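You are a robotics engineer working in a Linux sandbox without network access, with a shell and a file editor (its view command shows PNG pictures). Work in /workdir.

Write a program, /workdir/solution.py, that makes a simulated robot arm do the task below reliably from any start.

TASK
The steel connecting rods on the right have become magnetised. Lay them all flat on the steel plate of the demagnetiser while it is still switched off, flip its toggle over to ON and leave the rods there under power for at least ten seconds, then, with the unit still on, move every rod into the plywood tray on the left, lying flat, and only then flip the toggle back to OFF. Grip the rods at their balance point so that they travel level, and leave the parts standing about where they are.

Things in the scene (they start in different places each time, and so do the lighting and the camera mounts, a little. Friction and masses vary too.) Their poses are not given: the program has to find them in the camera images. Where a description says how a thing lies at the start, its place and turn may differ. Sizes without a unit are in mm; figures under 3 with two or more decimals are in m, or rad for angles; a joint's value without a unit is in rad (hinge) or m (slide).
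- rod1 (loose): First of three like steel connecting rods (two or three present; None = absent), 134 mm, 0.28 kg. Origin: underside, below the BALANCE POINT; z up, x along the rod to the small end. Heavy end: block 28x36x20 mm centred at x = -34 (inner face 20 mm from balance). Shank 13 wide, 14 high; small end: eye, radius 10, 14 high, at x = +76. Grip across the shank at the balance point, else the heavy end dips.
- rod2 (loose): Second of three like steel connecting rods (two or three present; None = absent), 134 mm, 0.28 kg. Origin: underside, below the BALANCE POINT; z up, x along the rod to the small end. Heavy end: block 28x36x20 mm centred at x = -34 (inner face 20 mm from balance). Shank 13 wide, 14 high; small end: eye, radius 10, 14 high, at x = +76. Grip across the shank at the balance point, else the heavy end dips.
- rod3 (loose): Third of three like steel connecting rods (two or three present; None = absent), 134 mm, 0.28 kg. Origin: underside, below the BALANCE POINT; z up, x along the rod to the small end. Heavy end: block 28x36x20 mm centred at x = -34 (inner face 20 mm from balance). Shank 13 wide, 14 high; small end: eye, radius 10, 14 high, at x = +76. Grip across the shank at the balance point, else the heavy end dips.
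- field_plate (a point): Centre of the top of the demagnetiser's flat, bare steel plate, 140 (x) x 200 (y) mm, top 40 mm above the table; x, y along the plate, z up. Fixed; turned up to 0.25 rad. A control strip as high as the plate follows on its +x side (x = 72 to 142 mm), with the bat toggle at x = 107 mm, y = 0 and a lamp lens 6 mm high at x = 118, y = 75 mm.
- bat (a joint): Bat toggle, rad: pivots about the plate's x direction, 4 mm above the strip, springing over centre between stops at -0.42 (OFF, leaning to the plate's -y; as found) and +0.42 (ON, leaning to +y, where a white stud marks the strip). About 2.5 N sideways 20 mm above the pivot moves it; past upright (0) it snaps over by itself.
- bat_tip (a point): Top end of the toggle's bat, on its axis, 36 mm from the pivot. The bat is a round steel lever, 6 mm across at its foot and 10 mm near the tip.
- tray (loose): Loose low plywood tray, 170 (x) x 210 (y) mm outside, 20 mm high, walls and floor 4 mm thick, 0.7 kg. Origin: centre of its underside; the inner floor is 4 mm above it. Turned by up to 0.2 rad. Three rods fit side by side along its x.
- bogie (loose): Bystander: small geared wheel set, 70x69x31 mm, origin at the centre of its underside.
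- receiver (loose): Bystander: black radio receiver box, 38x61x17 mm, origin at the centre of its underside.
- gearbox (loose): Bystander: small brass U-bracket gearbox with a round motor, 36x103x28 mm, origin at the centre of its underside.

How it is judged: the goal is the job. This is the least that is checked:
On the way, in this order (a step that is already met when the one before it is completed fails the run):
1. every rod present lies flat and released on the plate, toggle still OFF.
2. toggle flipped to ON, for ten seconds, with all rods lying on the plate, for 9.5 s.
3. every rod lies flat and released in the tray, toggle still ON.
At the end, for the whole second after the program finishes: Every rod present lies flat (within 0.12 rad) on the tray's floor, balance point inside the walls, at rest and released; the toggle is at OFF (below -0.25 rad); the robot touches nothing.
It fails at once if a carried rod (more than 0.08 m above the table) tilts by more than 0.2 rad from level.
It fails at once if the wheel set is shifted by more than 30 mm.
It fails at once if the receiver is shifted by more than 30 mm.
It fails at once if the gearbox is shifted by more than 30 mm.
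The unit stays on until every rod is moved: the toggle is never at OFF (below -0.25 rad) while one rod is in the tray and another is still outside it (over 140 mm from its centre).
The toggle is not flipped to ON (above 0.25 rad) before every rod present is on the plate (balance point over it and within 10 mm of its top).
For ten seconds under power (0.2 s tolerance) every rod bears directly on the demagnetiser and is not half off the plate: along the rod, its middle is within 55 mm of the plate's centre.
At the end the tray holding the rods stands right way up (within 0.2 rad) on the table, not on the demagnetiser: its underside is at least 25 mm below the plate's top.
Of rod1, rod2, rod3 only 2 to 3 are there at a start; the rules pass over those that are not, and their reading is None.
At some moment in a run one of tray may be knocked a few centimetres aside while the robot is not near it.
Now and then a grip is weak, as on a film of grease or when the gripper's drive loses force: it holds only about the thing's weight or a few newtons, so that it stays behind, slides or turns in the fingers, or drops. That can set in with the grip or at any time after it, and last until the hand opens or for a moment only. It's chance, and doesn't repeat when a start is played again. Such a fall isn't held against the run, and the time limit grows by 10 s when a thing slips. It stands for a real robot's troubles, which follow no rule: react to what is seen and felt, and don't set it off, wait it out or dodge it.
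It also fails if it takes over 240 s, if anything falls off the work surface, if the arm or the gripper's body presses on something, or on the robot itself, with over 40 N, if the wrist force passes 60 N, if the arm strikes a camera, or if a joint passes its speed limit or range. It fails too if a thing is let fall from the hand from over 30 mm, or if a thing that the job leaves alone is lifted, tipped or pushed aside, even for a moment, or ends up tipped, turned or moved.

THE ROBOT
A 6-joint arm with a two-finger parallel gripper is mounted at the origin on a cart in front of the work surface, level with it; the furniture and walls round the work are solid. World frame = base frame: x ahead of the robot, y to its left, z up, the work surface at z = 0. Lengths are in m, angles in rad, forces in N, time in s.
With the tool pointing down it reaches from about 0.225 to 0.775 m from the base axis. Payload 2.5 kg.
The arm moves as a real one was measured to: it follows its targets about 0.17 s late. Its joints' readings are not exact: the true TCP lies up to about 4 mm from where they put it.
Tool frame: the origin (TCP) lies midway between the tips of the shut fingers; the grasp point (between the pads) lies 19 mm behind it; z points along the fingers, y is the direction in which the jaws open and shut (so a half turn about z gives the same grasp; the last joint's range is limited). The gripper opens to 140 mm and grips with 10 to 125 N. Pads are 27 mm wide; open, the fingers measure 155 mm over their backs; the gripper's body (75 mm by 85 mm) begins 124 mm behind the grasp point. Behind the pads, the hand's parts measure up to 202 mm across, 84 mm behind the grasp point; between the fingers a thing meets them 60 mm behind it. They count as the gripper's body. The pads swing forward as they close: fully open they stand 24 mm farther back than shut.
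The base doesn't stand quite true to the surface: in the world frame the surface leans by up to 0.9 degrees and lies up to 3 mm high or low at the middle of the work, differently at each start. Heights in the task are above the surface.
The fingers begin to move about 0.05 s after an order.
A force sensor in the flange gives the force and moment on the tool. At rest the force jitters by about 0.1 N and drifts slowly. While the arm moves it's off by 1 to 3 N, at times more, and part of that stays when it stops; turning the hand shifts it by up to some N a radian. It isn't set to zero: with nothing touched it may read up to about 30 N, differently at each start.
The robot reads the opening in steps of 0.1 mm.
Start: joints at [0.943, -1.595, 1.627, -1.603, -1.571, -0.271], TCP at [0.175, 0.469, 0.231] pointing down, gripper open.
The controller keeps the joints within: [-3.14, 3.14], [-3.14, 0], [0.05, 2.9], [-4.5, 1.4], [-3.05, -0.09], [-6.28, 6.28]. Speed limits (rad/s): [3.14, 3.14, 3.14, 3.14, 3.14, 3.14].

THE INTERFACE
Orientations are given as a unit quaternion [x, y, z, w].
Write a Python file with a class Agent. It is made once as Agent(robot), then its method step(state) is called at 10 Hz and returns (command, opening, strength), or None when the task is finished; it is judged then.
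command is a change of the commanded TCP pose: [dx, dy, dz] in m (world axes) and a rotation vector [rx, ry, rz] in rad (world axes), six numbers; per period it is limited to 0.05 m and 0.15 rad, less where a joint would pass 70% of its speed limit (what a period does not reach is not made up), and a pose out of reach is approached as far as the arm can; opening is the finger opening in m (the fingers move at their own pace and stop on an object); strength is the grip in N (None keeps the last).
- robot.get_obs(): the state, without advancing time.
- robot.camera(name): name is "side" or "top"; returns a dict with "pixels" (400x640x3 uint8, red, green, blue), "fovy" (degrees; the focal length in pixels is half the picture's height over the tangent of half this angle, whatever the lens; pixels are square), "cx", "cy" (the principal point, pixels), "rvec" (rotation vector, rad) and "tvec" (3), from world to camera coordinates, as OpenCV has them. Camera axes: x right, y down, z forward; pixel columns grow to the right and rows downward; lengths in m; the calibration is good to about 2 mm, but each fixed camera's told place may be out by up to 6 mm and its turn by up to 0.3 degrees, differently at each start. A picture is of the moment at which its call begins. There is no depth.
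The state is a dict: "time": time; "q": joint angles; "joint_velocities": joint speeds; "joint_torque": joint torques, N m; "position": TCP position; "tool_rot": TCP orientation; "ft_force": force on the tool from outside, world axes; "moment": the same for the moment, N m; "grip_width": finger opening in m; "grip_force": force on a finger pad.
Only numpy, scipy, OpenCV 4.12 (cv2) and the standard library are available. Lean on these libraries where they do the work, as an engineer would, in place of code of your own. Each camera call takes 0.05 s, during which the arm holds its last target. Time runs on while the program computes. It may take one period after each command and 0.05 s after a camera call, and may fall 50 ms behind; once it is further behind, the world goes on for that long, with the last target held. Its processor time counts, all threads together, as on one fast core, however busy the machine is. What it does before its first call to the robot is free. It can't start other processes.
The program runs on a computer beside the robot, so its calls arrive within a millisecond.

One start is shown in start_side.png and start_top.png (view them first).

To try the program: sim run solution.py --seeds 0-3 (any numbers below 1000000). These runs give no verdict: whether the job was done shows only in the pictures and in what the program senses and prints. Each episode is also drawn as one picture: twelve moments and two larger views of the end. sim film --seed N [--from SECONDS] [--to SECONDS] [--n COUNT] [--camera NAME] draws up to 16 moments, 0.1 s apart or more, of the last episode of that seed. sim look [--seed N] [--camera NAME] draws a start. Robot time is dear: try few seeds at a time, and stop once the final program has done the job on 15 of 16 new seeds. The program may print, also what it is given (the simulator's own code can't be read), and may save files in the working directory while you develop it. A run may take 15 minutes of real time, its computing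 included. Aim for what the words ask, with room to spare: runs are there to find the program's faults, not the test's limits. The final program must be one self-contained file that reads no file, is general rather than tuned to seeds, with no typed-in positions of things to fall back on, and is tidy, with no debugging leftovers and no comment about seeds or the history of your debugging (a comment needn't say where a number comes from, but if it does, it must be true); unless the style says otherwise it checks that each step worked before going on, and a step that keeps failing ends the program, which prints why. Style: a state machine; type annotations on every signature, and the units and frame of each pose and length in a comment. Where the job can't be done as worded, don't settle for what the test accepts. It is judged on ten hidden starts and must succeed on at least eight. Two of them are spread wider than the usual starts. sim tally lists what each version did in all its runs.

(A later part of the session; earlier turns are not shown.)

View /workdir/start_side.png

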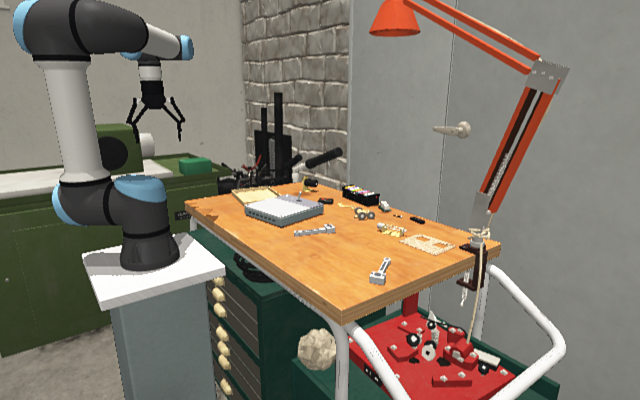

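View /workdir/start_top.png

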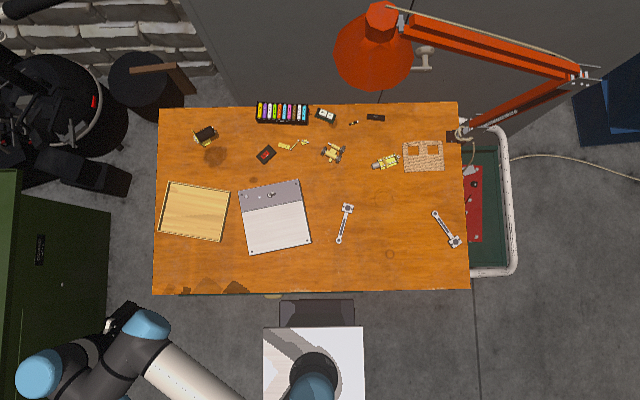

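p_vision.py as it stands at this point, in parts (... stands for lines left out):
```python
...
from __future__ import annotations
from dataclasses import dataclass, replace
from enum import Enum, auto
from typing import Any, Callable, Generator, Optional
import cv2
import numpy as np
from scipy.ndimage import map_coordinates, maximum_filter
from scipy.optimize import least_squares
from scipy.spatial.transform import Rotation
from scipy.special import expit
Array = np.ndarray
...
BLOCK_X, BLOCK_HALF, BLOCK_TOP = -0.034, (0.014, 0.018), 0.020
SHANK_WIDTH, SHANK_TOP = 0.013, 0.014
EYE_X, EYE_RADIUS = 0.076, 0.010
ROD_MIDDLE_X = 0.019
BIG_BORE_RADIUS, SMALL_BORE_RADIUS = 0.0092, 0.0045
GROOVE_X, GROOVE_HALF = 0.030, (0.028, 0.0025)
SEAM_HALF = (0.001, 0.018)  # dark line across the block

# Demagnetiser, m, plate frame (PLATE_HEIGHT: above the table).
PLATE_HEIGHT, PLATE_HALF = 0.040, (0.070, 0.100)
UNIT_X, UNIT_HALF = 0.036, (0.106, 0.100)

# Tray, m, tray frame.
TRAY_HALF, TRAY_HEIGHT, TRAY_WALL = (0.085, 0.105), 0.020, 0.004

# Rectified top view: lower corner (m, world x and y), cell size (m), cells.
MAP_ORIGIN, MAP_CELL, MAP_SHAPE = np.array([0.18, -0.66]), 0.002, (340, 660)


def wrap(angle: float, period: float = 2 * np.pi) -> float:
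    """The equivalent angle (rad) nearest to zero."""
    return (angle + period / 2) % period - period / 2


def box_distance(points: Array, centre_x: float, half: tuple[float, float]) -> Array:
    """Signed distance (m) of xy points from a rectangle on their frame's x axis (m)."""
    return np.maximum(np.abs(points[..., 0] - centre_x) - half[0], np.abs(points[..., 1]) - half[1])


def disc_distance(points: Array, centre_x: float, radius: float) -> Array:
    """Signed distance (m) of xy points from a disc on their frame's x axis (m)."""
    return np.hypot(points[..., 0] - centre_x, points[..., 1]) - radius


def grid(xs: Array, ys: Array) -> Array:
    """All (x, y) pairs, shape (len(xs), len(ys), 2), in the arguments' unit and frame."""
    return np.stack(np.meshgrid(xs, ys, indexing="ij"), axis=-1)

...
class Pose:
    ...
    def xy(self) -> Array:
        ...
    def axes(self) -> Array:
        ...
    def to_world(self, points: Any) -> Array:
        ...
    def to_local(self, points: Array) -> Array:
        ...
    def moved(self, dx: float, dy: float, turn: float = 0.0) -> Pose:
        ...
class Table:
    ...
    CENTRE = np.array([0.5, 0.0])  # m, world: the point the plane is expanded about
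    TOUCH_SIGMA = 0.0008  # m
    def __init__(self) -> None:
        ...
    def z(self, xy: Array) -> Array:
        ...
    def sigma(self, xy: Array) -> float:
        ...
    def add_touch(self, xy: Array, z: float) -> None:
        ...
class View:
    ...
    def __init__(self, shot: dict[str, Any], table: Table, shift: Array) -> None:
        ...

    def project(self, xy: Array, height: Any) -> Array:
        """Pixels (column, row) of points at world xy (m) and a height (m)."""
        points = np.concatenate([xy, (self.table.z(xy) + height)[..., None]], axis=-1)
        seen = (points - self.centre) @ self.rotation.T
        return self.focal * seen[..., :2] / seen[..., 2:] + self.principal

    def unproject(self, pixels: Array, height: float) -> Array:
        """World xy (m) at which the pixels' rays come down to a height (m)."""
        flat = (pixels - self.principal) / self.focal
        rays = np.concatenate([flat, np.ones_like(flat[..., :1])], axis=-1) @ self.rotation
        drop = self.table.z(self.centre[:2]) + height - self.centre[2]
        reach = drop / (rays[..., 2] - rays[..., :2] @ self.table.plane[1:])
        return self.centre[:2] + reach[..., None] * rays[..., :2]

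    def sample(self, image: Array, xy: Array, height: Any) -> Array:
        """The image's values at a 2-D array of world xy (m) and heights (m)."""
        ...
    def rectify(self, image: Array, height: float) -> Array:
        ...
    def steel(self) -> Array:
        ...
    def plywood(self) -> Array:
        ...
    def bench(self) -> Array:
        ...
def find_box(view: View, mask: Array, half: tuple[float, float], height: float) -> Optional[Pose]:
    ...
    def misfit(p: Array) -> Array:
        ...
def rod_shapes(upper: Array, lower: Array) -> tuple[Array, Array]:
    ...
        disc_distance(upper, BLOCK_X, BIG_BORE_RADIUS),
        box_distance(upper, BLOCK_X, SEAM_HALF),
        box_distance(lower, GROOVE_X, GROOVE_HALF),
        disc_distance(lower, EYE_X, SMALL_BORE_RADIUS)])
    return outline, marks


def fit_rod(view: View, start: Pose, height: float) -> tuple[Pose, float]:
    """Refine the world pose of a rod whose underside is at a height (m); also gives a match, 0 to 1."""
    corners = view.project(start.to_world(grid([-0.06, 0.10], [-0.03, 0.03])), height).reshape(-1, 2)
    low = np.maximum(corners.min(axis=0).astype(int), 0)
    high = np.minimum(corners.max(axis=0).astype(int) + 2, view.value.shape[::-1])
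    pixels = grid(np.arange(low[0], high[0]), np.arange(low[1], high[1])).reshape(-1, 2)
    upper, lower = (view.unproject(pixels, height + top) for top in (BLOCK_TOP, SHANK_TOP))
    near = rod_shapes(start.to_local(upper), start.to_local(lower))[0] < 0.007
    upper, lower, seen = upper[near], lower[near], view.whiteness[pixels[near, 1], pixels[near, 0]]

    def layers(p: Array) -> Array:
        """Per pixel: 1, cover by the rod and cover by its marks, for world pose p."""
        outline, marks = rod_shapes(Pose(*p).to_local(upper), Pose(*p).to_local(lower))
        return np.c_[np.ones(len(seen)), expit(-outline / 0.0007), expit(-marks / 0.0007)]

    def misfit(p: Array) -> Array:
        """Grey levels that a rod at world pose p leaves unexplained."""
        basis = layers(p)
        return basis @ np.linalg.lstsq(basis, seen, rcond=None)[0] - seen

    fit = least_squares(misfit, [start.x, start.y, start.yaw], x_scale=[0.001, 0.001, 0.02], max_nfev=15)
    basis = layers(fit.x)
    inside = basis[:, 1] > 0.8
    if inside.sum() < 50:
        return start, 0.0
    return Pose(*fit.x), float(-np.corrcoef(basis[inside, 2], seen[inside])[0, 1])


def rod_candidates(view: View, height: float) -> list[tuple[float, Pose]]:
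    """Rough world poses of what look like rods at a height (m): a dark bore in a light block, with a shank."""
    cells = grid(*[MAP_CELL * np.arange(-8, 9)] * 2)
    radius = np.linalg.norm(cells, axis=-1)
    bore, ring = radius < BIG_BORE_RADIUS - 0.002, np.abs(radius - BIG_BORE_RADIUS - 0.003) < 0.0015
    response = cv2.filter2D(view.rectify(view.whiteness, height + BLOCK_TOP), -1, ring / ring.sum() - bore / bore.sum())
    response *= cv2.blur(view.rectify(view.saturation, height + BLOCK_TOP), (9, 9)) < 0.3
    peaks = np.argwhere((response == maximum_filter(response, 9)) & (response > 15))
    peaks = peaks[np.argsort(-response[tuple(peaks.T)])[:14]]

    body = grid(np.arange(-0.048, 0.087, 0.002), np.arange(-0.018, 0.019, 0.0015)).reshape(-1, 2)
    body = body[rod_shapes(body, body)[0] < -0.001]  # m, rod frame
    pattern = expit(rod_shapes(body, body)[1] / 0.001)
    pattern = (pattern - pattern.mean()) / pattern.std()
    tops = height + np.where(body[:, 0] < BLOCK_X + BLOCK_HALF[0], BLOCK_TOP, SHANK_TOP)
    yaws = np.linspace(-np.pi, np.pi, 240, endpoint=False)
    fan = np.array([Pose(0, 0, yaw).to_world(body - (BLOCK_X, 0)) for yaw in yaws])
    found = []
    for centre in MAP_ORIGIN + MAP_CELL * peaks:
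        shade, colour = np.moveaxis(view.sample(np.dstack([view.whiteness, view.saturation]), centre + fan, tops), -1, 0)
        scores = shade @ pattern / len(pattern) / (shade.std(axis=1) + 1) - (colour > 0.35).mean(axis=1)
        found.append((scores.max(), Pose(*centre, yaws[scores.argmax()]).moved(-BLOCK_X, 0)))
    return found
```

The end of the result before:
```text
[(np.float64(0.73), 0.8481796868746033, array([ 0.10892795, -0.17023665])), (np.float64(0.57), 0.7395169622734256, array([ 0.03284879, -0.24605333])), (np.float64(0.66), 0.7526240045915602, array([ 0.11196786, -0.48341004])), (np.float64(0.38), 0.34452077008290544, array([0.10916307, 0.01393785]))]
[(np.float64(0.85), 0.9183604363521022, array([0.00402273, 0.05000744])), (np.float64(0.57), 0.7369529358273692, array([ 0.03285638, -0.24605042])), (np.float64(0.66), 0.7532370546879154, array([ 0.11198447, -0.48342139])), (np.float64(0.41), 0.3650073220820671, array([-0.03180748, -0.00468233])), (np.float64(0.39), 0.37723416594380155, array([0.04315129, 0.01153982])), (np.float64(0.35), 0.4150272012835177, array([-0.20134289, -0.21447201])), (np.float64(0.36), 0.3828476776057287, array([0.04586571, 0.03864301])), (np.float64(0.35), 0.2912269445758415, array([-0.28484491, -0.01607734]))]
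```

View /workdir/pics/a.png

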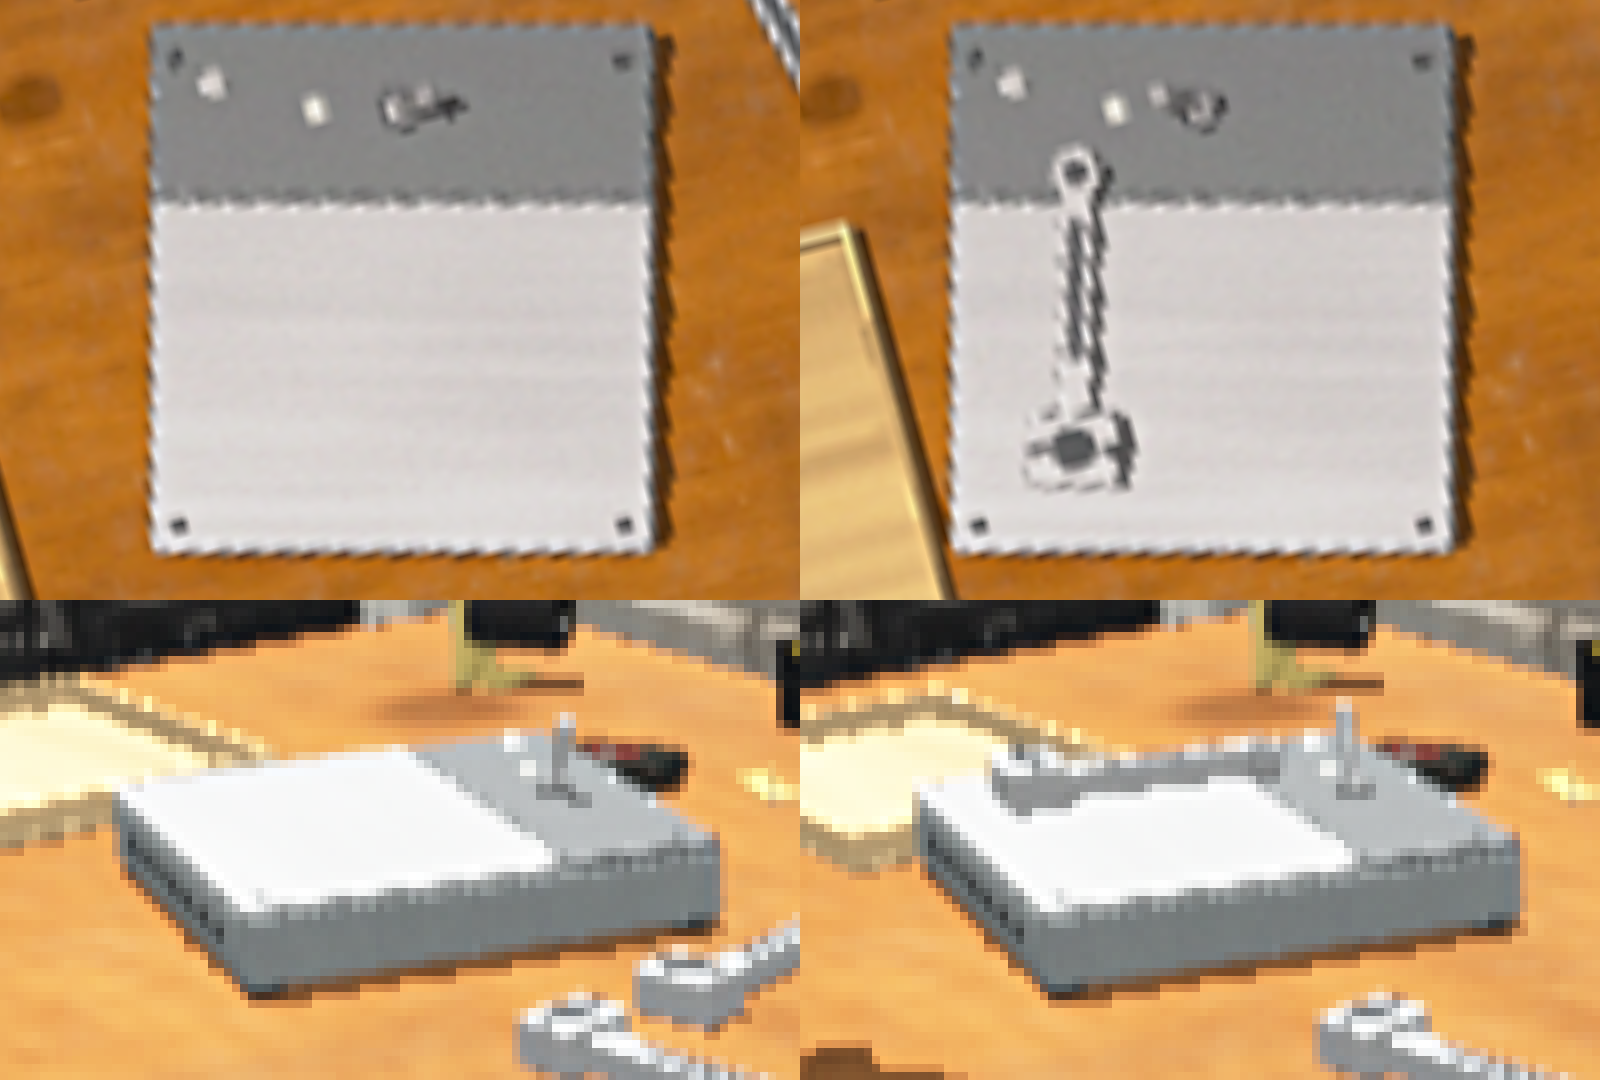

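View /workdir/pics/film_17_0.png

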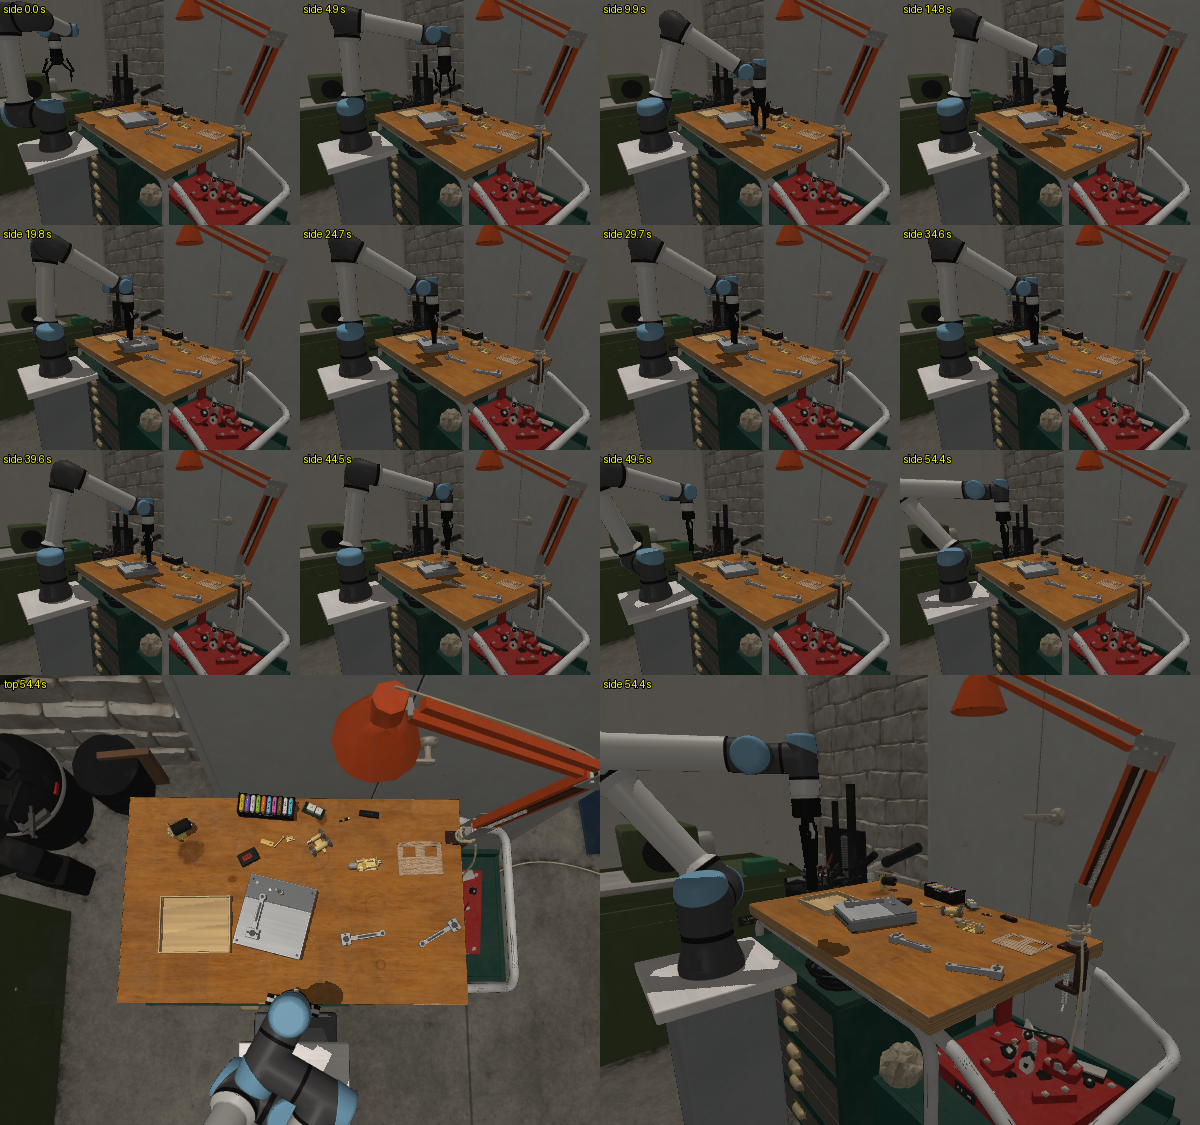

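```bash
cd /workdir; python3 - <<'E'
s=open('p_vision.py').read()
a=s.index("def fit_rod(");b=s.index("def rod_candidates(")
head=s[:a]
head=head.replace('''    def unproject(self, pixels: Array, height: float) -> Array:
        """World xy (m) at which the pixels' rays come down to a height (m)."""
        flat = (pixels - self.principal) / self.focal
        rays = np.concatenate([flat, np.ones_like(flat[..., :1])], axis=-1) @ self.rotation
''','''    def rays(self, pixels: Array) -> Array:
        """World directions of the pixels' (column, row) rays."""
        return np.c_[(pixels - self.principal) / self.focal, np.ones(len(pixels))] @ self.rotation

    def unproject(self, pixels: Array, height: float) -> Array:
        """World xy (m) at which the pixels' rays come down to a height (m)."""
        rays = self.rays(pixels)
''')
head=head.replace('''UNIT_X, UNIT_HALF = 0.036, (0.106, 0.100)
''','''UNIT_X, UNIT_HALF = 0.036, (0.106, 0.100)  # plate and control strip together
TOGGLE_X, TOGGLE_SWING = 0.107, 0.020
PLATE_SLOTS_Y = (0.048, 0.0, -0.048)
''').replace('''0.020, 0.004
''','''0.020, 0.004
TRAY_SLOTS_Y = (0.054, 0.0, -0.054)

# Gripper: lengths in m, tool frame; forces in N.
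PAD_HALF_WIDTH, FINGER_THICKNESS = 0.0135, 0.0075
TIP_CLEARANCE = 0.0025  # fingertips above the underside of a gripped rod
PICK_OPENING, RELEASE_OPENING = 0.044, 0.028
FIRM_GRIP, LIGHT_GRIP = 60.0, 10.0

# Motion.
PERIOD = 0.1  # s
FREE_SPEED, CARRY_SPEED, LOWER_SPEED, TOUCH_SPEED = 0.30, 0.18, 0.07, 0.006  # m/s, mean
TRAVEL_HEIGHT = 0.105  # m: the empty hand's TCP clears the toggle
TOUCH_FORCE, BUMP_FORCE = 4.0, 20.0  # N
LOOKOUTS = ((0.27, 0.0), (0.17, 0.25), (0.22, -0.18))  # m, world xy of the TCP: arm out of the picture

DWELL_TIME = 11.0  # s under power
MAX_FAILURES = 5  # of one kind, since the job last advanced
''')
open('p1.py','w').write(head)
E
cat > p2.py <<'E'
def rod_points(inset: float) -> Array:
    """Grid of xy points (m, rod frame) filling a rod's outline less an inset (m)."""
    points = grid(np.arange(-0.047, 0.086, 0.002), np.arange(-0.0175, 0.018, 0.00175)).reshape(-1, 2)
    return points[rod_shapes(points, points)[0] < -inset]


def rod_top(points: Array) -> Array:
    """z (m, rod frame) of a rod's top over xy points (m, rod frame)."""
    return np.where(points[..., 0] < BLOCK_X + BLOCK_HALF[0], BLOCK_TOP, SHANK_TOP)


ROD_FOOTPRINT, ROD_CORE = rod_points(0.0), rod_points(0.0012)  # m, rod frame


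@dataclass(frozen=True)
class Rod:
    """A rod at rest: its origin's world pose and height (m), and the rise of its small end (rad)."""

    pose: Pose
    height: float
    pitch: float = 0.0

    @property
    def rotation(self) -> Rotation:
        """Rod frame to world frame."""
        return Rotation.from_euler("ZY", [self.pose.yaw, -self.pitch])

    def origin(self, table: Table) -> Array:
        """The origin, m, world frame."""
        return np.r_[self.pose.xy, table.z(self.pose.xy) + self.height]

    def distance(self, xy: Array) -> Array:
        """Signed distance (m) of world xy (m) from the rod's outline."""
        local = self.pose.to_local(xy)
        return rod_shapes(local, local)[0]


def rod_candidates(view: View) -> list[Pose]:
    """Rough world poses of what look like rods, best first: a dark bore in a light block, with a shank."""
    height = PLATE_HEIGHT / 2  # m: midway between the surfaces a rod may lie on
    radius = np.linalg.norm(grid(*[MAP_CELL * np.arange(-8, 9)] * 2), axis=-1)
    bore, ring = radius < BIG_BORE_RADIUS - 0.002, np.abs(radius - BIG_BORE_RADIUS - 0.003) < 0.0015
    tones = np.dstack([view.whiteness, view.saturation])
    shade, colour = cv2.split(view.rectify(tones, height + BLOCK_TOP))
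    response = cv2.filter2D(shade, -1, ring / ring.sum() - bore / bore.sum()) * (cv2.blur(colour, (9, 9)) < 0.3)
    peaks = np.argwhere((response == maximum_filter(response, 9)) & (response > 12))
    peaks = peaks[np.argsort(-response[tuple(peaks.T)])[:30]]

    pattern = expit(rod_shapes(ROD_CORE, ROD_CORE)[1] / 0.001)
    pattern = (pattern - pattern.mean()) / pattern.std()
    yaws = np.linspace(-np.pi, np.pi, 240, endpoint=False)
    fan = np.array([Pose(0, 0, yaw).to_world(ROD_CORE - (BLOCK_X, 0)) for yaw in yaws])
    found = []
    for centre in MAP_ORIGIN + MAP_CELL * peaks:
        shade, colour = cv2.split(view.sample(tones, centre + fan, height + rod_top(ROD_CORE)))
        scores = shade @ pattern / len(pattern) / (shade.std(axis=1) + 1) - (colour > 0.35).mean(axis=1)
        if scores.max() > 0.38:
            found.append((scores.max(), Pose(*centre, yaws[scores.argmax()]).moved(-BLOCK_X, 0)))
    return [pose for _, pose in sorted(found, key=lambda item: -item[0])]


def fit_rod(view: View, start: Rod) -> tuple[Rod, float]:
    """Refine a rod's world pose on the picture; also gives how well its marks match (up to 1)."""
    corners = start.pose.to_world(grid([-0.065, 0.10], [-0.035, 0.035])).reshape(-1, 2)
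    corners = view.project(corners, start.height + SHANK_TOP)
    low = np.maximum(corners.min(axis=0).astype(int), 0)
    high = np.minimum(corners.max(axis=0).astype(int) + 2, view.value.shape[::-1])
    pixels = grid(np.arange(low[0], high[0]), np.arange(low[1], high[1])).reshape(-1, 2)

    def shapes(p: Array) -> tuple[Array, Array]:
        """Per pixel, distances (m) from the outline and the marks of a rod at world pose p."""
        rod = replace(start, pose=Pose(*p))
        axes = rod.rotation.as_matrix()
        eye, rays = (view.centre - rod.origin(view.table)) @ axes, view.rays(pixels) @ axes
        return rod_shapes(*(eye + rays * (top - eye[2]) / rays[:, 2:] for top in (BLOCK_TOP, SHANK_TOP)))

    def layers(p: Array) -> Array:
        """Per pixel: 1, cover by the rod and cover by its marks, for world pose p."""
        return np.c_[np.ones(len(pixels)), expit(-np.transpose(shapes(p)) / 0.0007)]

    def misfit(p: Array) -> Array:
        """Grey levels that a rod at world pose p leaves unexplained."""
        basis = layers(p)
        return basis @ np.linalg.lstsq(basis, seen, rcond=None)[0] - seen

    guess = np.r_[start.pose.xy, start.pose.yaw]
    pixels = pixels[shapes(guess)[0] < 0.006]
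    seen = view.whiteness[pixels[:, 1], pixels[:, 0]]
    fit = least_squares(misfit, guess, x_scale=[0.001, 0.001, 0.02], max_nfev=12)
    _, body, marks = layers(fit.x).T
    inside = body > 0.8
    if inside.sum() < 50:
        return start, 0.0
    return replace(start, pose=Pose(*fit.x)), float(-np.corrcoef(marks[inside], seen[inside])[0, 1])


@dataclass(frozen=True)
class Scene:
    """Where things are: world poses of the plate and the tray, and the rods."""

    plate: Pose
    tray: Pose
    rods: tuple[Rod, ...] = ()

    def without(self, rod: Rod) -> Scene:
        """The scene with one rod taken away."""
        return replace(self, rods=tuple(other for other in self.rods if other is not rod))

    def heights(self, xy: Array) -> Array:
        """Height (m) of whatever is uppermost at world xy (m)."""
        in_tray = box_distance(self.tray.to_local(xy), 0, TRAY_HALF)
        layers = [PLATE_HEIGHT * (box_distance(self.plate.to_local(xy), UNIT_X, UNIT_HALF) < 0),
                  np.select([in_tray < -TRAY_WALL, in_tray < 0], [TRAY_WALL, TRAY_HEIGHT])]
        layers += [(rod.distance(xy) < 0) * (rod.height + rod_top(rod.pose.to_local(xy))) for rod in self.rods]
        return np.max(layers, axis=0)

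    def resting(self, pose: Pose) -> Rod:
        """How a rod at a world pose comes to rest: with its balance point as low as it can be."""
        slopes = np.arange(-60, 61) / 100
        needed = (self.heights(pose.to_world(ROD_CORE)) - slopes[:, None] * ROD_CORE[:, 0]).max(axis=1)
        return Rod(pose, float(needed.min()), float(np.arctan(slopes[needed.argmin()])))

    def gap(self, xy: Array) -> float:
        """Least distance (m) of world xy points (m) from any rod."""
        return min((rod.distance(xy).min() for rod in self.rods), default=np.inf)

    def on_plate(self, rod: Rod) -> bool:
        """Whether a rod lies flat and squarely on the plate."""
        extent = np.abs(self.plate.to_local(rod.pose.to_world(ROD_FOOTPRINT))).max(axis=0)
        off_centre = rod.pose.to_local(self.plate.xy)[0] - ROD_MIDDLE_X
        return bool(abs(rod.height - PLATE_HEIGHT) < 0.001 and abs(off_centre) < 0.035
                    and np.all(extent < np.add(PLATE_HALF, (0.008, 0.0))))

    def in_tray(self, rod: Rod) -> bool:
        """Whether a rod lies flat on the tray's floor."""
        return bool(abs(rod.height - TRAY_WALL) < 0.001 and abs(rod.pitch) < 0.02
                    and box_distance(self.tray.to_local(rod.pose.xy), 0, TRAY_HALF) < 0)


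def find_rods(view: View, scene: Scene) -> Scene:
    """The scene with the rods that the picture shows."""
    scene = replace(scene, rods=())
    for pose in rod_candidates(view):
        if any(np.linalg.norm(pose.xy - rod.pose.xy) < 0.012 for rod in scene.rods):
            continue
        rod, _ = fit_rod(view, scene.resting(pose))
        rod, match = fit_rod(view, scene.resting(rod.pose))
        if match > 0.6:
            scene = replace(scene, rods=scene.rods + (rod,))
    return scene


def finger_footprint(side: int, inner: float, margin: float) -> Array:
    """xy points (m, rod frame) under the finger on a side (+1, -1), its pad `inner` (m) from the axis."""
    return grid(np.linspace(-1, 1, 15) * (PAD_HALF_WIDTH + margin),
                side * np.linspace(SHANK_WIDTH / 2, inner + FINGER_THICKNESS + margin, 15)).reshape(-1, 2)


def finger_setback(opening: float) -> float:
    """How far (m) the fingertips stand behind the TCP at an opening (m): they swing on 0.1 m links."""
    return 0.1 - float(np.sqrt(0.1 ** 2 - (opening / 2 - 0.007) ** 2))


def finger_room(scene: Scene, rod: Rod, side: int) -> float:
    """How far (m) from a rod's axis the pad on a side (+1, -1) can come down; the scene excludes the rod."""
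    for inner in np.arange(PICK_OPENING / 2, 0.009, -0.001):
        points = finger_footprint(side, inner, 0.003)
        if np.all(scene.heights(rod.pose.to_world(points)) < rod.height + points[:, 0] * np.tan(rod.pitch) + 0.005):
            return float(inner)
    return 0.009


def free_slot(scene: Scene, frame: Pose, slots_y: tuple[float, ...], rod: Rod) -> Optional[Pose]:
    """World pose for a rod in the first free slot (y in m, in the given frame), turning it least."""
    turn = np.pi * np.round((rod.pose.yaw - frame.yaw) / np.pi)
    needed = np.vstack([ROD_FOOTPRINT] + [finger_footprint(side, RELEASE_OPENING / 2, 0) for side in (1, -1)])
    for shift in (0.0, 0.008, -0.008, 0.016, -0.016):
        for y in slots_y:
            pose = frame.moved(0, y + shift, turn).moved(-ROD_MIDDLE_X, 0)
            if scene.without(rod).gap(pose.to_world(needed)) > 0.006:
                return pose
    return None


def plan_route(scene: Scene, start: Pose, goal: Pose) -> tuple[list[Pose], float]:
    """World poses that take a held rod to its goal clear of the toggle, and the height (m) to carry it at."""
    toggle = scene.plate.to_world([(TOGGLE_X, y) for y in np.linspace(-TOGGLE_SWING, TOGGLE_SWING, 5)])

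    def swept(route: list[Pose]) -> list[Rod]:
        """The rod at short intervals along a route."""
        corners = [(p.x, p.y, p.yaw) for p in [start] + route]
        return [Rod(Pose(*p), 0) for a, b in zip(corners, corners[1:]) for p in np.linspace(a, b, 25)]

    def clearance(route: list[Pose]) -> float:
        """Least distance (m) of the rod from the toggle, counted only up to what is ample."""
        return min(0.028, *(rod.distance(toggle).min() for rod in swept(route)))

    routes = [[goal]]
    for x in (-0.02, -0.06):
        entry, leave = (scene.plate.to_world((x, np.clip(scene.plate.to_local(p.xy)[1], -0.12, 0.12)))
                        for p in (start, goal))
        routes += [[Pose(*via, yaw), goal] for via, yaw in ((entry, goal.yaw), (leave, start.yaw), (entry, start.yaw))]
    route = max(routes, key=clearance)
    below = scene.heights(np.array([rod.pose.to_world(ROD_FOOTPRINT[::5]) for rod in swept(route)])).max()
    return route, max(PLATE_HEIGHT + 0.018, below + 0.010)


def pointing_down(yaw: float) -> Rotation:
    """Tool orientation (world frame) with the fingers down and the tool's x at a yaw (rad)."""
    return Rotation.from_euler("ZX", [yaw, np.pi])


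class StepFailed(Exception):
    """A step did not have its intended result; the message says why."""


class Arm:
    """Motion primitives. Each is a generator that yields one TCP command per period."""

    def __init__(self, state: dict[str, Any]) -> None:
        self.state = state
        self.position = np.array(state["position"])  # commanded TCP, m, world
        self.rotation = Rotation.from_quat(state["tool_rot"])  # commanded, tool to world
        self.opening = float(state["grip_width"])  # commanded, m
        self.strength = FIRM_GRIP  # commanded, N

    def holds_shank(self) -> bool:
        """Whether the fingers are shut on something as wide as a shank (the pads give a little)."""
        return self.opening == 0 and 0.006 < self.state["grip_width"] < 0.017

    def command(self, position: Array, rotation: Rotation) -> Array:
        """The command that sets the TCP's target to a world pose (m)."""
        change = np.r_[position - self.position, (rotation * self.rotation.inv()).as_rotvec()]
        self.position, self.rotation = np.array(position), rotation
        return change

    def pause(self, seconds: float) -> Generator[Array, None, Array]:
        """Stand still; returns the mean force read meanwhile (N, world axes)."""
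        forces = []
        for _ in range(round(seconds / PERIOD)):
            yield np.zeros(6)
            forces.append(self.state["ft_force"])
        return np.mean(forces, axis=0)

    def move(self, position: Array, rotation: Optional[Rotation] = None, speed: float = FREE_SPEED,
             settle: bool = True) -> Generator[Array, None, None]:
        """Go smoothly and straight to a world pose (m) at a mean speed (m/s); fails on a bump or a lost rod."""
        rotation = self.rotation if rotation is None else rotation
        start, start_rotation, loaded = self.position, self.rotation, self.holds_shank()
        turn = (rotation * start_rotation.inv()).as_rotvec()
        swing = abs(np.arctan2(position[1], position[0]) - np.arctan2(start[1], start[0]))  # rad, of the base
        length, angle = np.linalg.norm(position - start), np.linalg.norm(turn)
        steps = int(np.ceil(max(length / speed, np.sqrt(length / 0.2), angle / 0.85, angle + swing, 0.2) / PERIOD))
        rest = np.array(self.state["ft_force"])
        for i in range(1, steps + (12 if settle else 1)):
            u = min(i / steps, 1.0)
            u = u * u * (3 - 2 * u)
            before = np.array(self.state["position"])
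            yield self.command(start + u * (position - start), Rotation.from_rotvec(u * turn) * start_rotation)
            if np.linalg.norm(self.state["ft_force"] - rest) > BUMP_FORCE:
                for _ in range(2):
                    back = before - self.position
                    yield self.command(self.position + back / max(1.0, np.linalg.norm(back) / 0.04), self.rotation)
                raise StepFailed("the hand bumped into something")
            if loaded and self.state["grip_width"] < 0.004:
                raise StepFailed("the rod slipped out of the fingers")
            if i >= steps and self.has_arrived():
                return
        if settle:
            self.position = np.array(self.state["position"])
            self.rotation = Rotation.from_quat(self.state["tool_rot"])
            raise StepFailed("the arm did not reach its target")

    def has_arrived(self) -> bool:
        """Whether the TCP has caught up with its target."""
        turn = Rotation.from_quat(self.state["tool_rot"]) * self.rotation.inv()
        return bool(np.linalg.norm(self.state["position"] - self.position) < 0.001 and turn.magnitude() < 0.01)

    def move_z(self, z: float, speed: float = FREE_SPEED, settle: bool = True) -> Generator[Array, None, None]:
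        """Go straight up or down to a world z (m) at a mean speed (m/s)."""
        yield from self.move(np.r_[self.position[:2], z], None, speed, settle)

    def touch(self, direction: Array, reach: float, force: float = TOUCH_FORCE,
              speed: float = TOUCH_SPEED) -> Generator[Array, None, Optional[Array]]:
        """Creep (m/s) along a world direction for up to `reach` (m) until a force (N) resists.

        Returns the TCP at contact (m, world), having eased off, or None if nothing was met.
        """
        rest = yield from self.pause(0.2)
        start, step = self.position, speed * PERIOD
        for travel in np.arange(step, reach + 3 * step, step):
            yield self.command(start + min(travel, reach) * direction, self.rotation)
            if (rest - self.state["ft_force"]) @ direction > force:
                contact = np.array(self.state["position"])
                yield self.command(contact - 0.0004 * direction, self.rotation)
                return contact
        return None


class State(Enum):
    """The steps of the job."""

    SURVEY = auto()  # find the demagnetiser and the tray
    CALIBRATE = auto()  # touch the demagnetiser to tie the camera to the arm
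    INSPECT = auto()  # look at the result so far and choose the next step
    PICK = auto()
    CARRY = auto()
    PLACE = auto()
    SWITCH = auto()  # flip the toggle over
    DWELL = auto()  # leave the rods under power
    RECOVER = auto()  # free the hand after a failed step
    DONE = auto()
    FAILED = auto()


class Phase(Enum):
    """How far the job has got."""

    LOADING = auto()  # toggle OFF, rods go to the plate
    UNLOADING = auto()  # toggle ON, rods go to the tray
    FINISHED = auto()  # toggle OFF again


Step = Generator[Array, None, State]  # yields TCP commands, returns the next state
DOWN = np.array([0.0, 0.0, -1.0])  # world frame


class Agent:
    """The job as a state machine: one method per state, which acts, checks and names the next state."""

    def __init__(self, robot: Any) -> None:
        self.robot = robot
        self.arm = Arm(robot.get_obs())
        self.table = Table()
        self.camera_shift: Optional[Array] = None  # m, world xy; known once calibrated
        self.scene: Optional[Scene] = None
        self.phase = Phase.LOADING
        self.rod_count = 2  # the most seen at once; at least two are present
        self.rod: Optional[Rod] = None  # the rod being moved, as it lay
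        self.goal: Optional[Pose] = None  # where it goes, world frame
        self.grip_turn = 0.0  # rad: the tool's yaw less the held rod's
        self.lookout = 0  # index into LOOKOUTS
        self.progress = (0, 0)  # furthest phase, and most rods in place in it
        self.failures: list[State] = []  # since the job last advanced
        self.commands = self.run()

    def step(self, state: dict[str, Any]) -> Optional[tuple[Array, float, float]]:
        """One period: TCP change (m, rad, world axes), opening (m) and grip (N); None when over."""
        self.arm.state = state
        command = next(self.commands, None)
        return None if command is None else (command, self.arm.opening, self.arm.strength)

    def run(self) -> Generator[Array, None, None]:
        """Drive the state machine until the job is done or a step keeps failing."""
        handlers: dict[State, Callable[[], Step]] = {
            State.SURVEY: self.survey, State.CALIBRATE: self.calibrate, State.INSPECT: self.inspect,
            State.PICK: self.pick, State.CARRY: self.carry, State.PLACE: self.place,
            State.SWITCH: self.switch, State.DWELL: self.dwell, State.RECOVER: self.recover}
        state = State.SURVEY
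        while state in handlers:
            try:
                state = yield from handlers[state]()
            except StepFailed as failure:
                self.failures.append(state)
                hopeless = self.failures.count(state) >= MAX_FAILURES
                self.report(f"{state.name} failed: {failure}; {'giving up' if hopeless else 'trying again'}")
                state = State.FAILED if hopeless else State.RECOVER

    def report(self, message: str) -> None:
        """Print a message with the time."""
        print(f"{self.arm.state['time']:6.1f} s  {message}")

    def above(self, xy: Array, height: float) -> Array:
        """The world point (m) at a height (m) over world xy (m)."""
        return np.r_[xy, self.table.z(xy) + height]

    def look(self) -> View:
        """Take a picture with the top camera."""
        shift = np.zeros(2) if self.camera_shift is None else self.camera_shift
        return View(self.robot.camera("top"), self.table, shift)

    def travel(self, xy: Array, rotation: Rotation, opening: float, settle: bool = False) -> Generator[Array, None, None]:
        """Take the empty hand up and over to world xy (m), setting its opening (m) on the way."""
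        clear = self.above(self.arm.position[:2], TRAVEL_HEIGHT)
        if self.arm.position[2] < clear[2] - 0.005:
            yield from self.arm.move(clear, settle=False)
        self.arm.opening = opening
        yield from self.arm.move(self.above(xy, TRAVEL_HEIGHT), rotation, settle=settle)

    def stand_back(self) -> Generator[Array, None, View]:
        """Move the arm out of the top camera's way and take a picture."""
        yield from self.travel(np.array(LOOKOUTS[self.lookout]), pointing_down(0.0), PICK_OPENING)
        yield from self.arm.pause(0.2)
        return self.look()

    def unseen(self, what: str) -> StepFailed:
        """The failure for something not found; the next look is taken with the arm and its shadow elsewhere."""
        self.lookout = (self.lookout + 1) % len(LOOKOUTS)
        return StepFailed(f"cannot see {what}")

    def survey(self) -> Step:
        """Find the demagnetiser and the tray."""
        view = yield from self.stand_back()
        unit = find_box(view, view.steel(), UNIT_HALF, PLATE_HEIGHT)
        tray = find_box(view, view.plywood(), TRAY_HALF, TRAY_HEIGHT)
        if unit is None or tray is None:
            raise self.unseen("the demagnetiser" if unit is None else "the tray")
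        self.scene = Scene(unit.moved(-UNIT_X, 0), tray)
        return State.CALIBRATE

    def calibrate(self) -> Step:
        """Feel the top, the front and the right side of the fixed demagnetiser with the shut fingers."""
        arm, plate = self.arm, self.scene.plate
        spot = np.array([-0.045, -0.070])  # m, plate frame: near the corner between those faces
        xy = plate.to_world(spot)
        yield from self.travel(xy, pointing_down(plate.yaw), 0.0)
        yield from arm.move(self.above(xy, PLATE_HEIGHT + 0.012))
        contact = yield from arm.touch(DOWN, 0.024)
        if contact is None:
            raise StepFailed("did not feel the plate's top")
        self.table.add_touch(xy, contact[2] - PLATE_HEIGHT)

        error, standoff = np.zeros(2), 0.019  # m, plate frame
        for axis, finger in enumerate((PAD_HALF_WIDTH, FINGER_THICKNESS)):
            expected = -PLATE_HALF[axis] - finger
            xy = plate.to_world(np.where(np.arange(2) == axis, expected - standoff, spot))
            direction = np.r_[plate.axes[axis], 0.0]
            yield from arm.move(self.above(arm.position[:2], PLATE_HEIGHT + 0.015), settle=False)
            yield from arm.move(self.above(xy, PLATE_HEIGHT + 0.015), settle=False)
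            yield from arm.move(self.above(xy, PLATE_HEIGHT - 0.011), speed=LOWER_SPEED)
            contact = yield from arm.touch(direction, 2 * standoff, speed=0.010)
            if contact is None:
                raise StepFailed("did not feel the demagnetiser's side")
            error[axis] = plate.to_local(contact[:2])[axis] - expected
            yield from arm.move(arm.position - 0.005 * direction, settle=False)
        self.scene = replace(self.scene, plate=plate.moved(*error))
        self.camera_shift = error @ plate.axes
        return State.INSPECT

    def inspect(self) -> Step:
        """See where the rods and the tray are now, and choose what to do next."""
        view = yield from self.stand_back()
        tray = find_box(view, view.plywood(), TRAY_HALF, TRAY_HEIGHT)
        if tray is None:
            raise self.unseen("the tray")
        scene = self.scene = find_rods(view, replace(self.scene, tray=tray))
        self.rod_count = max(self.rod_count, len(scene.rods))
        if len(scene.rods) < self.rod_count:
            raise self.unseen("every rod")

        in_place = scene.on_plate if self.phase is Phase.LOADING else scene.in_tray
        waiting = [rod for rod in scene.rods if not in_place(rod)]
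        progress = (self.phase.value, self.rod_count - len(waiting))
        if progress > self.progress:
            self.progress, self.failures = progress, []
        if not waiting and self.phase is Phase.FINISHED:
            self.report(f"done: {self.rod_count} rods lie in the tray and the toggle is OFF")
            return State.DONE
        if not waiting:
            return State.SWITCH
        if self.phase is Phase.FINISHED:
            raise StepFailed("a rod is no longer flat in the tray")

        # Taking the leftmost rod first and filling from the left, none passes over another.
        # A rod already in place is moved only to make room.
        waiting.sort(key=lambda rod: (rod.pitch == 0, -scene.plate.to_local(rod.pose.xy)[1]))
        for rod in waiting + [rod for rod in scene.rods if in_place(rod)]:
            self.rod, self.goal = rod, self.slot_for(rod)
            if self.goal is not None and (rod in waiting or np.linalg.norm(self.goal.xy - rod.pose.xy) > 0.006):
                return State.PICK
        raise StepFailed("there is no room for the next rod")

    def slot_for(self, rod: Rod) -> Optional[Pose]:
        """World pose at which a rod is to be laid in this phase."""
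        if self.phase is Phase.LOADING:
            return free_slot(self.scene, self.scene.plate, PLATE_SLOTS_Y, rod)
        return free_slot(self.scene, self.scene.tray, TRAY_SLOTS_Y, rod)

    def pick(self) -> Step:
        """Grip the rod across its shank at the balance point."""
        arm, rod, others = self.arm, self.rod, self.scene.without(self.rod)
        left, right = (finger_room(others, rod, side) for side in (1, -1))
        opening = left + right
        self.grip_turn = wrap(self.goal.yaw, np.pi) - self.goal.yaw
        across, up = rod.rotation.apply([[0, 1, 0], [0, 0, 1]])
        seat = rod.origin(self.table) + across * (left - right) / 2  # m, world: TCP level with the underside
        doubt = 0.002 + 2.5 * self.table.sigma(rod.pose.xy)  # m
        plain = rod.pitch == 0 and min(left, right) > 0.015
        hover = doubt if plain else doubt + max(BLOCK_TOP, PLATE_HEIGHT - rod.height)  # m above the seat
        yield from self.travel((seat + hover * up)[:2], rod.rotation * pointing_down(self.grip_turn), opening)
        yield from arm.move(seat + hover * up, speed=2 * LOWER_SPEED)

        reach = hover + doubt + 0.002 if rod.pitch == 0 else hover - TIP_CLEARANCE
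        contact = yield from arm.touch(-up, reach, speed=TOUCH_SPEED if plain else 0.009)
        if contact is not None:
            tips = contact + finger_setback(opening) * up
            if (tips - seat) @ up > max(doubt, 0.007):
                raise StepFailed("a finger landed on something beside the rod")
            if plain:
                self.table.add_touch(tips[:2], tips[2] - rod.height)
            yield from arm.move(tips + TIP_CLEARANCE * up)
        arm.opening, arm.strength = 0.0, FIRM_GRIP
        yield from arm.pause(0.6)
        if not arm.holds_shank() or arm.state["grip_force"] < FIRM_GRIP / 2:
            width, force = arm.state["grip_width"], arm.state["grip_force"]
            arm.opening = opening
            raise StepFailed(f"no firm grip on the shank ({1000 * width:.0f} mm, {force:.0f} N)")
        return State.CARRY

    def carry(self) -> Step:
        """Lift the rod and take it, low and level, to above its slot, following the tray if that has moved."""
        here = self.rod.pose
        for _ in range(3):
            route, height = plan_route(self.scene.without(self.rod), here, self.goal)
            yield from self.arm.move_z(self.table.z(here.xy) + height + TIP_CLEARANCE, LOWER_SPEED, settle=False)
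            for pose in route if self.rod.pitch == 0 else [here] + route:
                yield from self.arm.move(self.above(pose.xy, height + TIP_CLEARANCE),
                                         pointing_down(pose.yaw + self.grip_turn), CARRY_SPEED, pose is route[-1])
            if self.phase is Phase.LOADING:
                return State.PLACE
            view = self.look()
            tray, was = find_box(view, view.plywood(), TRAY_HALF, TRAY_HEIGHT), self.scene.tray
            if tray is None or (np.linalg.norm(tray.xy - was.xy) < 0.004 and abs(tray.yaw - was.yaw) < 0.04):
                return State.PLACE
            rods = tuple(replace(rod, pose=tray.moved(*was.to_local(rod.pose.xy), rod.pose.yaw - was.yaw))
                         if self.scene.in_tray(rod) else rod for rod in self.scene.without(self.rod).rods)
            self.scene = replace(self.scene, tray=tray, rods=rods)
            here, self.goal = self.goal, tray.moved(*was.to_local(self.goal.xy), self.goal.yaw - was.yaw)
            self.report("the tray has moved; following it")
        raise StepFailed("the tray keeps moving")

    def place(self) -> Step:
        """Lower the rod until it is felt to bear, and let go."""
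        yield from self.set_down(PLATE_HEIGHT if self.phase is Phase.LOADING else TRAY_WALL, 0.0)
        return State.INSPECT

    def set_down(self, height: float, leeway: float) -> Generator[Array, None, None]:
        """Lay the held rod on a surface at a height (m), or up to `leeway` (m) lower, and open the hand."""
        arm, xy = self.arm, self.arm.position[:2]
        expected = self.table.z(xy) + height + TIP_CLEARANCE  # m, world z of the TCP
        doubt = 0.002 + 2.5 * self.table.sigma(xy)  # m
        lowest = expected - leeway - doubt - 0.004
        yield from arm.move_z(min(arm.position[2], expected + doubt + 0.008), LOWER_SPEED)
        contact = yield from arm.touch(DOWN, arm.position[2] - lowest, speed=0.008)
        if contact is not None and contact[2] > expected + 0.003:
            # The rod may have turned in the fingers: a light grip lets the surface level it.
            arm.strength = LIGHT_GRIP
            contact = yield from arm.touch(DOWN, arm.position[2] - lowest, force=10.0)
        arm.opening = RELEASE_OPENING if contact is not None or not arm.holds_shank() else 0.0
        yield from arm.pause(0.4)
        if contact is None:
            raise StepFailed("the rod was not felt to land")

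    def switch(self) -> Step:
        """Push the bat over with the back of the shut fingers until it is felt to lie against its far stop."""
        arm, plate = self.arm, self.scene.plate
        sign = 1 if self.phase is Phase.LOADING else -1
        direction = sign * np.r_[plate.axes[1], 0.0]
        run_up = TOGGLE_SWING + FINGER_THICKNESS + 0.008  # m, from the TCP to the pivot
        xy = plate.to_world((TOGGLE_X, -sign * run_up))
        yield from self.travel(xy, pointing_down(plate.yaw), 0.0)
        yield from arm.move(self.above(xy, PLATE_HEIGHT + 0.023), speed=LOWER_SPEED)
        contact = yield from arm.touch(direction, run_up + 0.006, force=7.0, speed=0.014)
        yield from arm.move(arm.position - 0.008 * direction)
        if contact is None:
            raise StepFailed("did not feel the toggle")
        past_pivot = sign * plate.to_local(contact[:2])[1] + FINGER_THICKNESS  # m, the pushing face
        if past_pivot < -0.001:
            raise StepFailed("the toggle did not go over")
        self.report(f"the toggle is {'ON' if sign > 0 else 'OFF'}")
        self.phase = Phase.UNLOADING if sign > 0 else Phase.FINISHED
        return State.DWELL if sign > 0 else State.INSPECT

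    def dwell(self) -> Step:
        """Keep clear while the rods lie under power."""
        until = self.arm.state["time"] + DWELL_TIME
        yield from self.stand_back()
        while self.arm.state["time"] < until:
            yield from self.arm.pause(PERIOD)
        return State.INSPECT

    def recover(self) -> Step:
        """Put down a rod that is still in the hand, then start again from a fresh look."""
        arm = self.arm
        yield from arm.pause(0.5)
        if arm.holds_shank():
            yaw = arm.rotation.as_euler("ZYX")[0] - self.grip_turn
            footprint = Pose(*arm.position[:2], yaw).to_world(ROD_FOOTPRINT)
            height = self.scene.without(self.rod).heights(footprint).max()
            yield from self.set_down(height, height)
        return State.SURVEY if self.camera_shift is None else State.INSPECT
E
cat p1.py p2.py > solution.py
cat > dev_tail.py <<'E'

import pickle
Base=Agent
class Agent(Base):
    def __init__(s,r):
        super().__init__(r);s.log=[];s.shots=[];s.tag='';s.name=None
        for n in('survey','calibrate','inspect','pick','carry','place','switch','dwell','recover'): setattr(s,n,s.wrapst(n,getattr(s,n)))
        t=s.arm.touch
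        def touch(*a,**k):
            c=yield from t(*a,**k)
            if c is not None:
                if s.tag=='switch': s.notes.append('face%.1f'%(1e3*(s.scene.plate.to_local(c[:2])[1]*np.sign(a[0][1])+.0075)))
                elif s.tag!='calibrate': s.notes.append('%s%.1f'%(s.tag[:2],1e3*(c[2]-s.table.z(c[:2]))))
            return c
        s.arm.touch=touch;s.notes=[]
    def wrapst(s,n,f):
        def g():
            prev=s.tag;s.tag=n;goal=s.goal
            r=yield from f()
            if n=='calibrate': s.notes.append('shift%s z%.1f'%(np.round(s.camera_shift*1e3,1),s.table.plane[0]*1e3))
            if n=='inspect' and prev=='place':
                rod=min(s.scene.rods,key=lambda r:np.linalg.norm(r.pose.xy-goal.xy))
                s.notes.append('err(%.1f,%.1f,%.2f)|'%(*(1e3*(rod.pose.xy-goal.xy)),wrap(rod.pose.yaw-goal.yaw)))
            if n=='inspect' and prev=='recover': print('   rods',[np.round([r.pose.x,r.pose.y,r.pose.yaw,r.height,r.pitch,getattr(r,'roll',0)],3).tolist() for r in s.scene.rods])
            return r
        return g
    def look(s):
        sh=s.robot.camera('top')
        if s.name is None: s.name='data/r_%08d.pkl'%(abs(hash(tuple(np.round(sh['tvec'],7))))%10**8)
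        shift=np.zeros(2) if s.camera_shift is None else s.camera_shift
        sc=s.scene and [(p.x,p.y,p.yaw) for p in(s.scene.plate,s.scene.tray)]
        s.shots.append((s.arm.state['time'],s.tag,sh,s.table.plane.copy(),shift,sc))
        return View(sh,s.table,shift)
    def step(s,st):
        r=super().step(st);s.log.append((s.tag,s.arm.position.copy(),st))
        if r is None or len(s.log)%400==0: pickle.dump((s.log,s.shots),open(s.name,'wb'))
        if r is None: print(s.name,' '.join(s.notes))
        return r
E
cat > go.sh <<'E'
cat solution.py dev_tail.py $2 > dev.py; sim run dev.py --seeds $1 > out.txt; awk -v p=${3:-run} '/^seed .*:/{s=$2;gsub(":","",s)} /data\/r_/{print "mv "$1" data/"p s".pkl"}' out.txt | sh; sed 's/(forces smoothed.*limit)//' out.txt | grep -v "printed:"
E
time sh go.sh 0-3
```

```text
seed 0: ran (36.21 s, 0.66 s of it while the program computed)
  peaks : {'wrist_N': 29.62, 'joint_speed': 0.34}
       7.0 s  CALIBRATE failed: the hand bumped into something; trying again
      14.0 s  CALIBRATE failed: the hand bumped into something; trying again
      21.0 s  CALIBRATE failed: the hand bumped into something; trying again
      27.9 s  CALIBRATE failed: the hand bumped into something; trying again
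      34.9 s  CALIBRATE failed: the hand bumped into something; giving up
    data/r_02551867.pkl 
seed 1: ran (35.53 s, 0.68 s of it while the program computed)
  peaks : {'wrist_N': 30.83, 'joint_speed': 0.34}
       7.1 s  CALIBRATE failed: the hand bumped into something; trying again
      13.9 s  CALIBRATE failed: the hand bumped into something; trying again
      20.7 s  CALIBRATE failed: the hand bumped into something; trying again
      27.5 s  CALIBRATE failed: the hand bumped into something; trying again
      34.2 s  CALIBRATE failed: the hand bumped into something; giving up
    data/r_96891558.pkl 
seed 2: ran (37.82 s, 0.67 s of it while the program computed)
  peaks : {'wrist_N': 25.26, 'joint_speed': 0.34}
       7.8 s  CALIBRATE failed: the hand bumped into something; trying again
      15.0 s  CALIBRATE failed: the hand bumped into something; trying again
      22.2 s  CALIBRATE failed: the hand bumped into something; trying again
      29.3 s  CALIBRATE failed: the hand bumped into something; trying again
      36.5 s  CALIBRATE failed: the hand bumped into something; giving up
    data/r_05490950.pkl 
seed 3: ran (41.27 s, 0.62 s of it while the program computed)
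  peaks : {'wrist_N': 24.1, 'joint_speed': 0.34}
       8.2 s  CALIBRATE failed: the hand bumped into something; trying again
      19.1 s  CALIBRATE failed: the hand bumped into something; trying again
      26.0 s  CALIBRATE failed: the hand bumped into something; trying again
      33.0 s  CALIBRATE failed: the hand bumped into something; trying again
      40.0 s  CALIBRATE failed: the hand bumped into something; giving up
    data/r_94214278.pkl 
seed 0 drawn, picture: /workdir/pics/film_21_0.png
seed 1 drawn, picture: /workdir/pics/film_21_1.png
seed 2 drawn, picture: /workdir/pics/film_21_2.png
seed 3 drawn, picture: /workdir/pics/film_21_3.png
4 run

real	1m23.350s
user	0m0.058s
sys	0m0.034s
```

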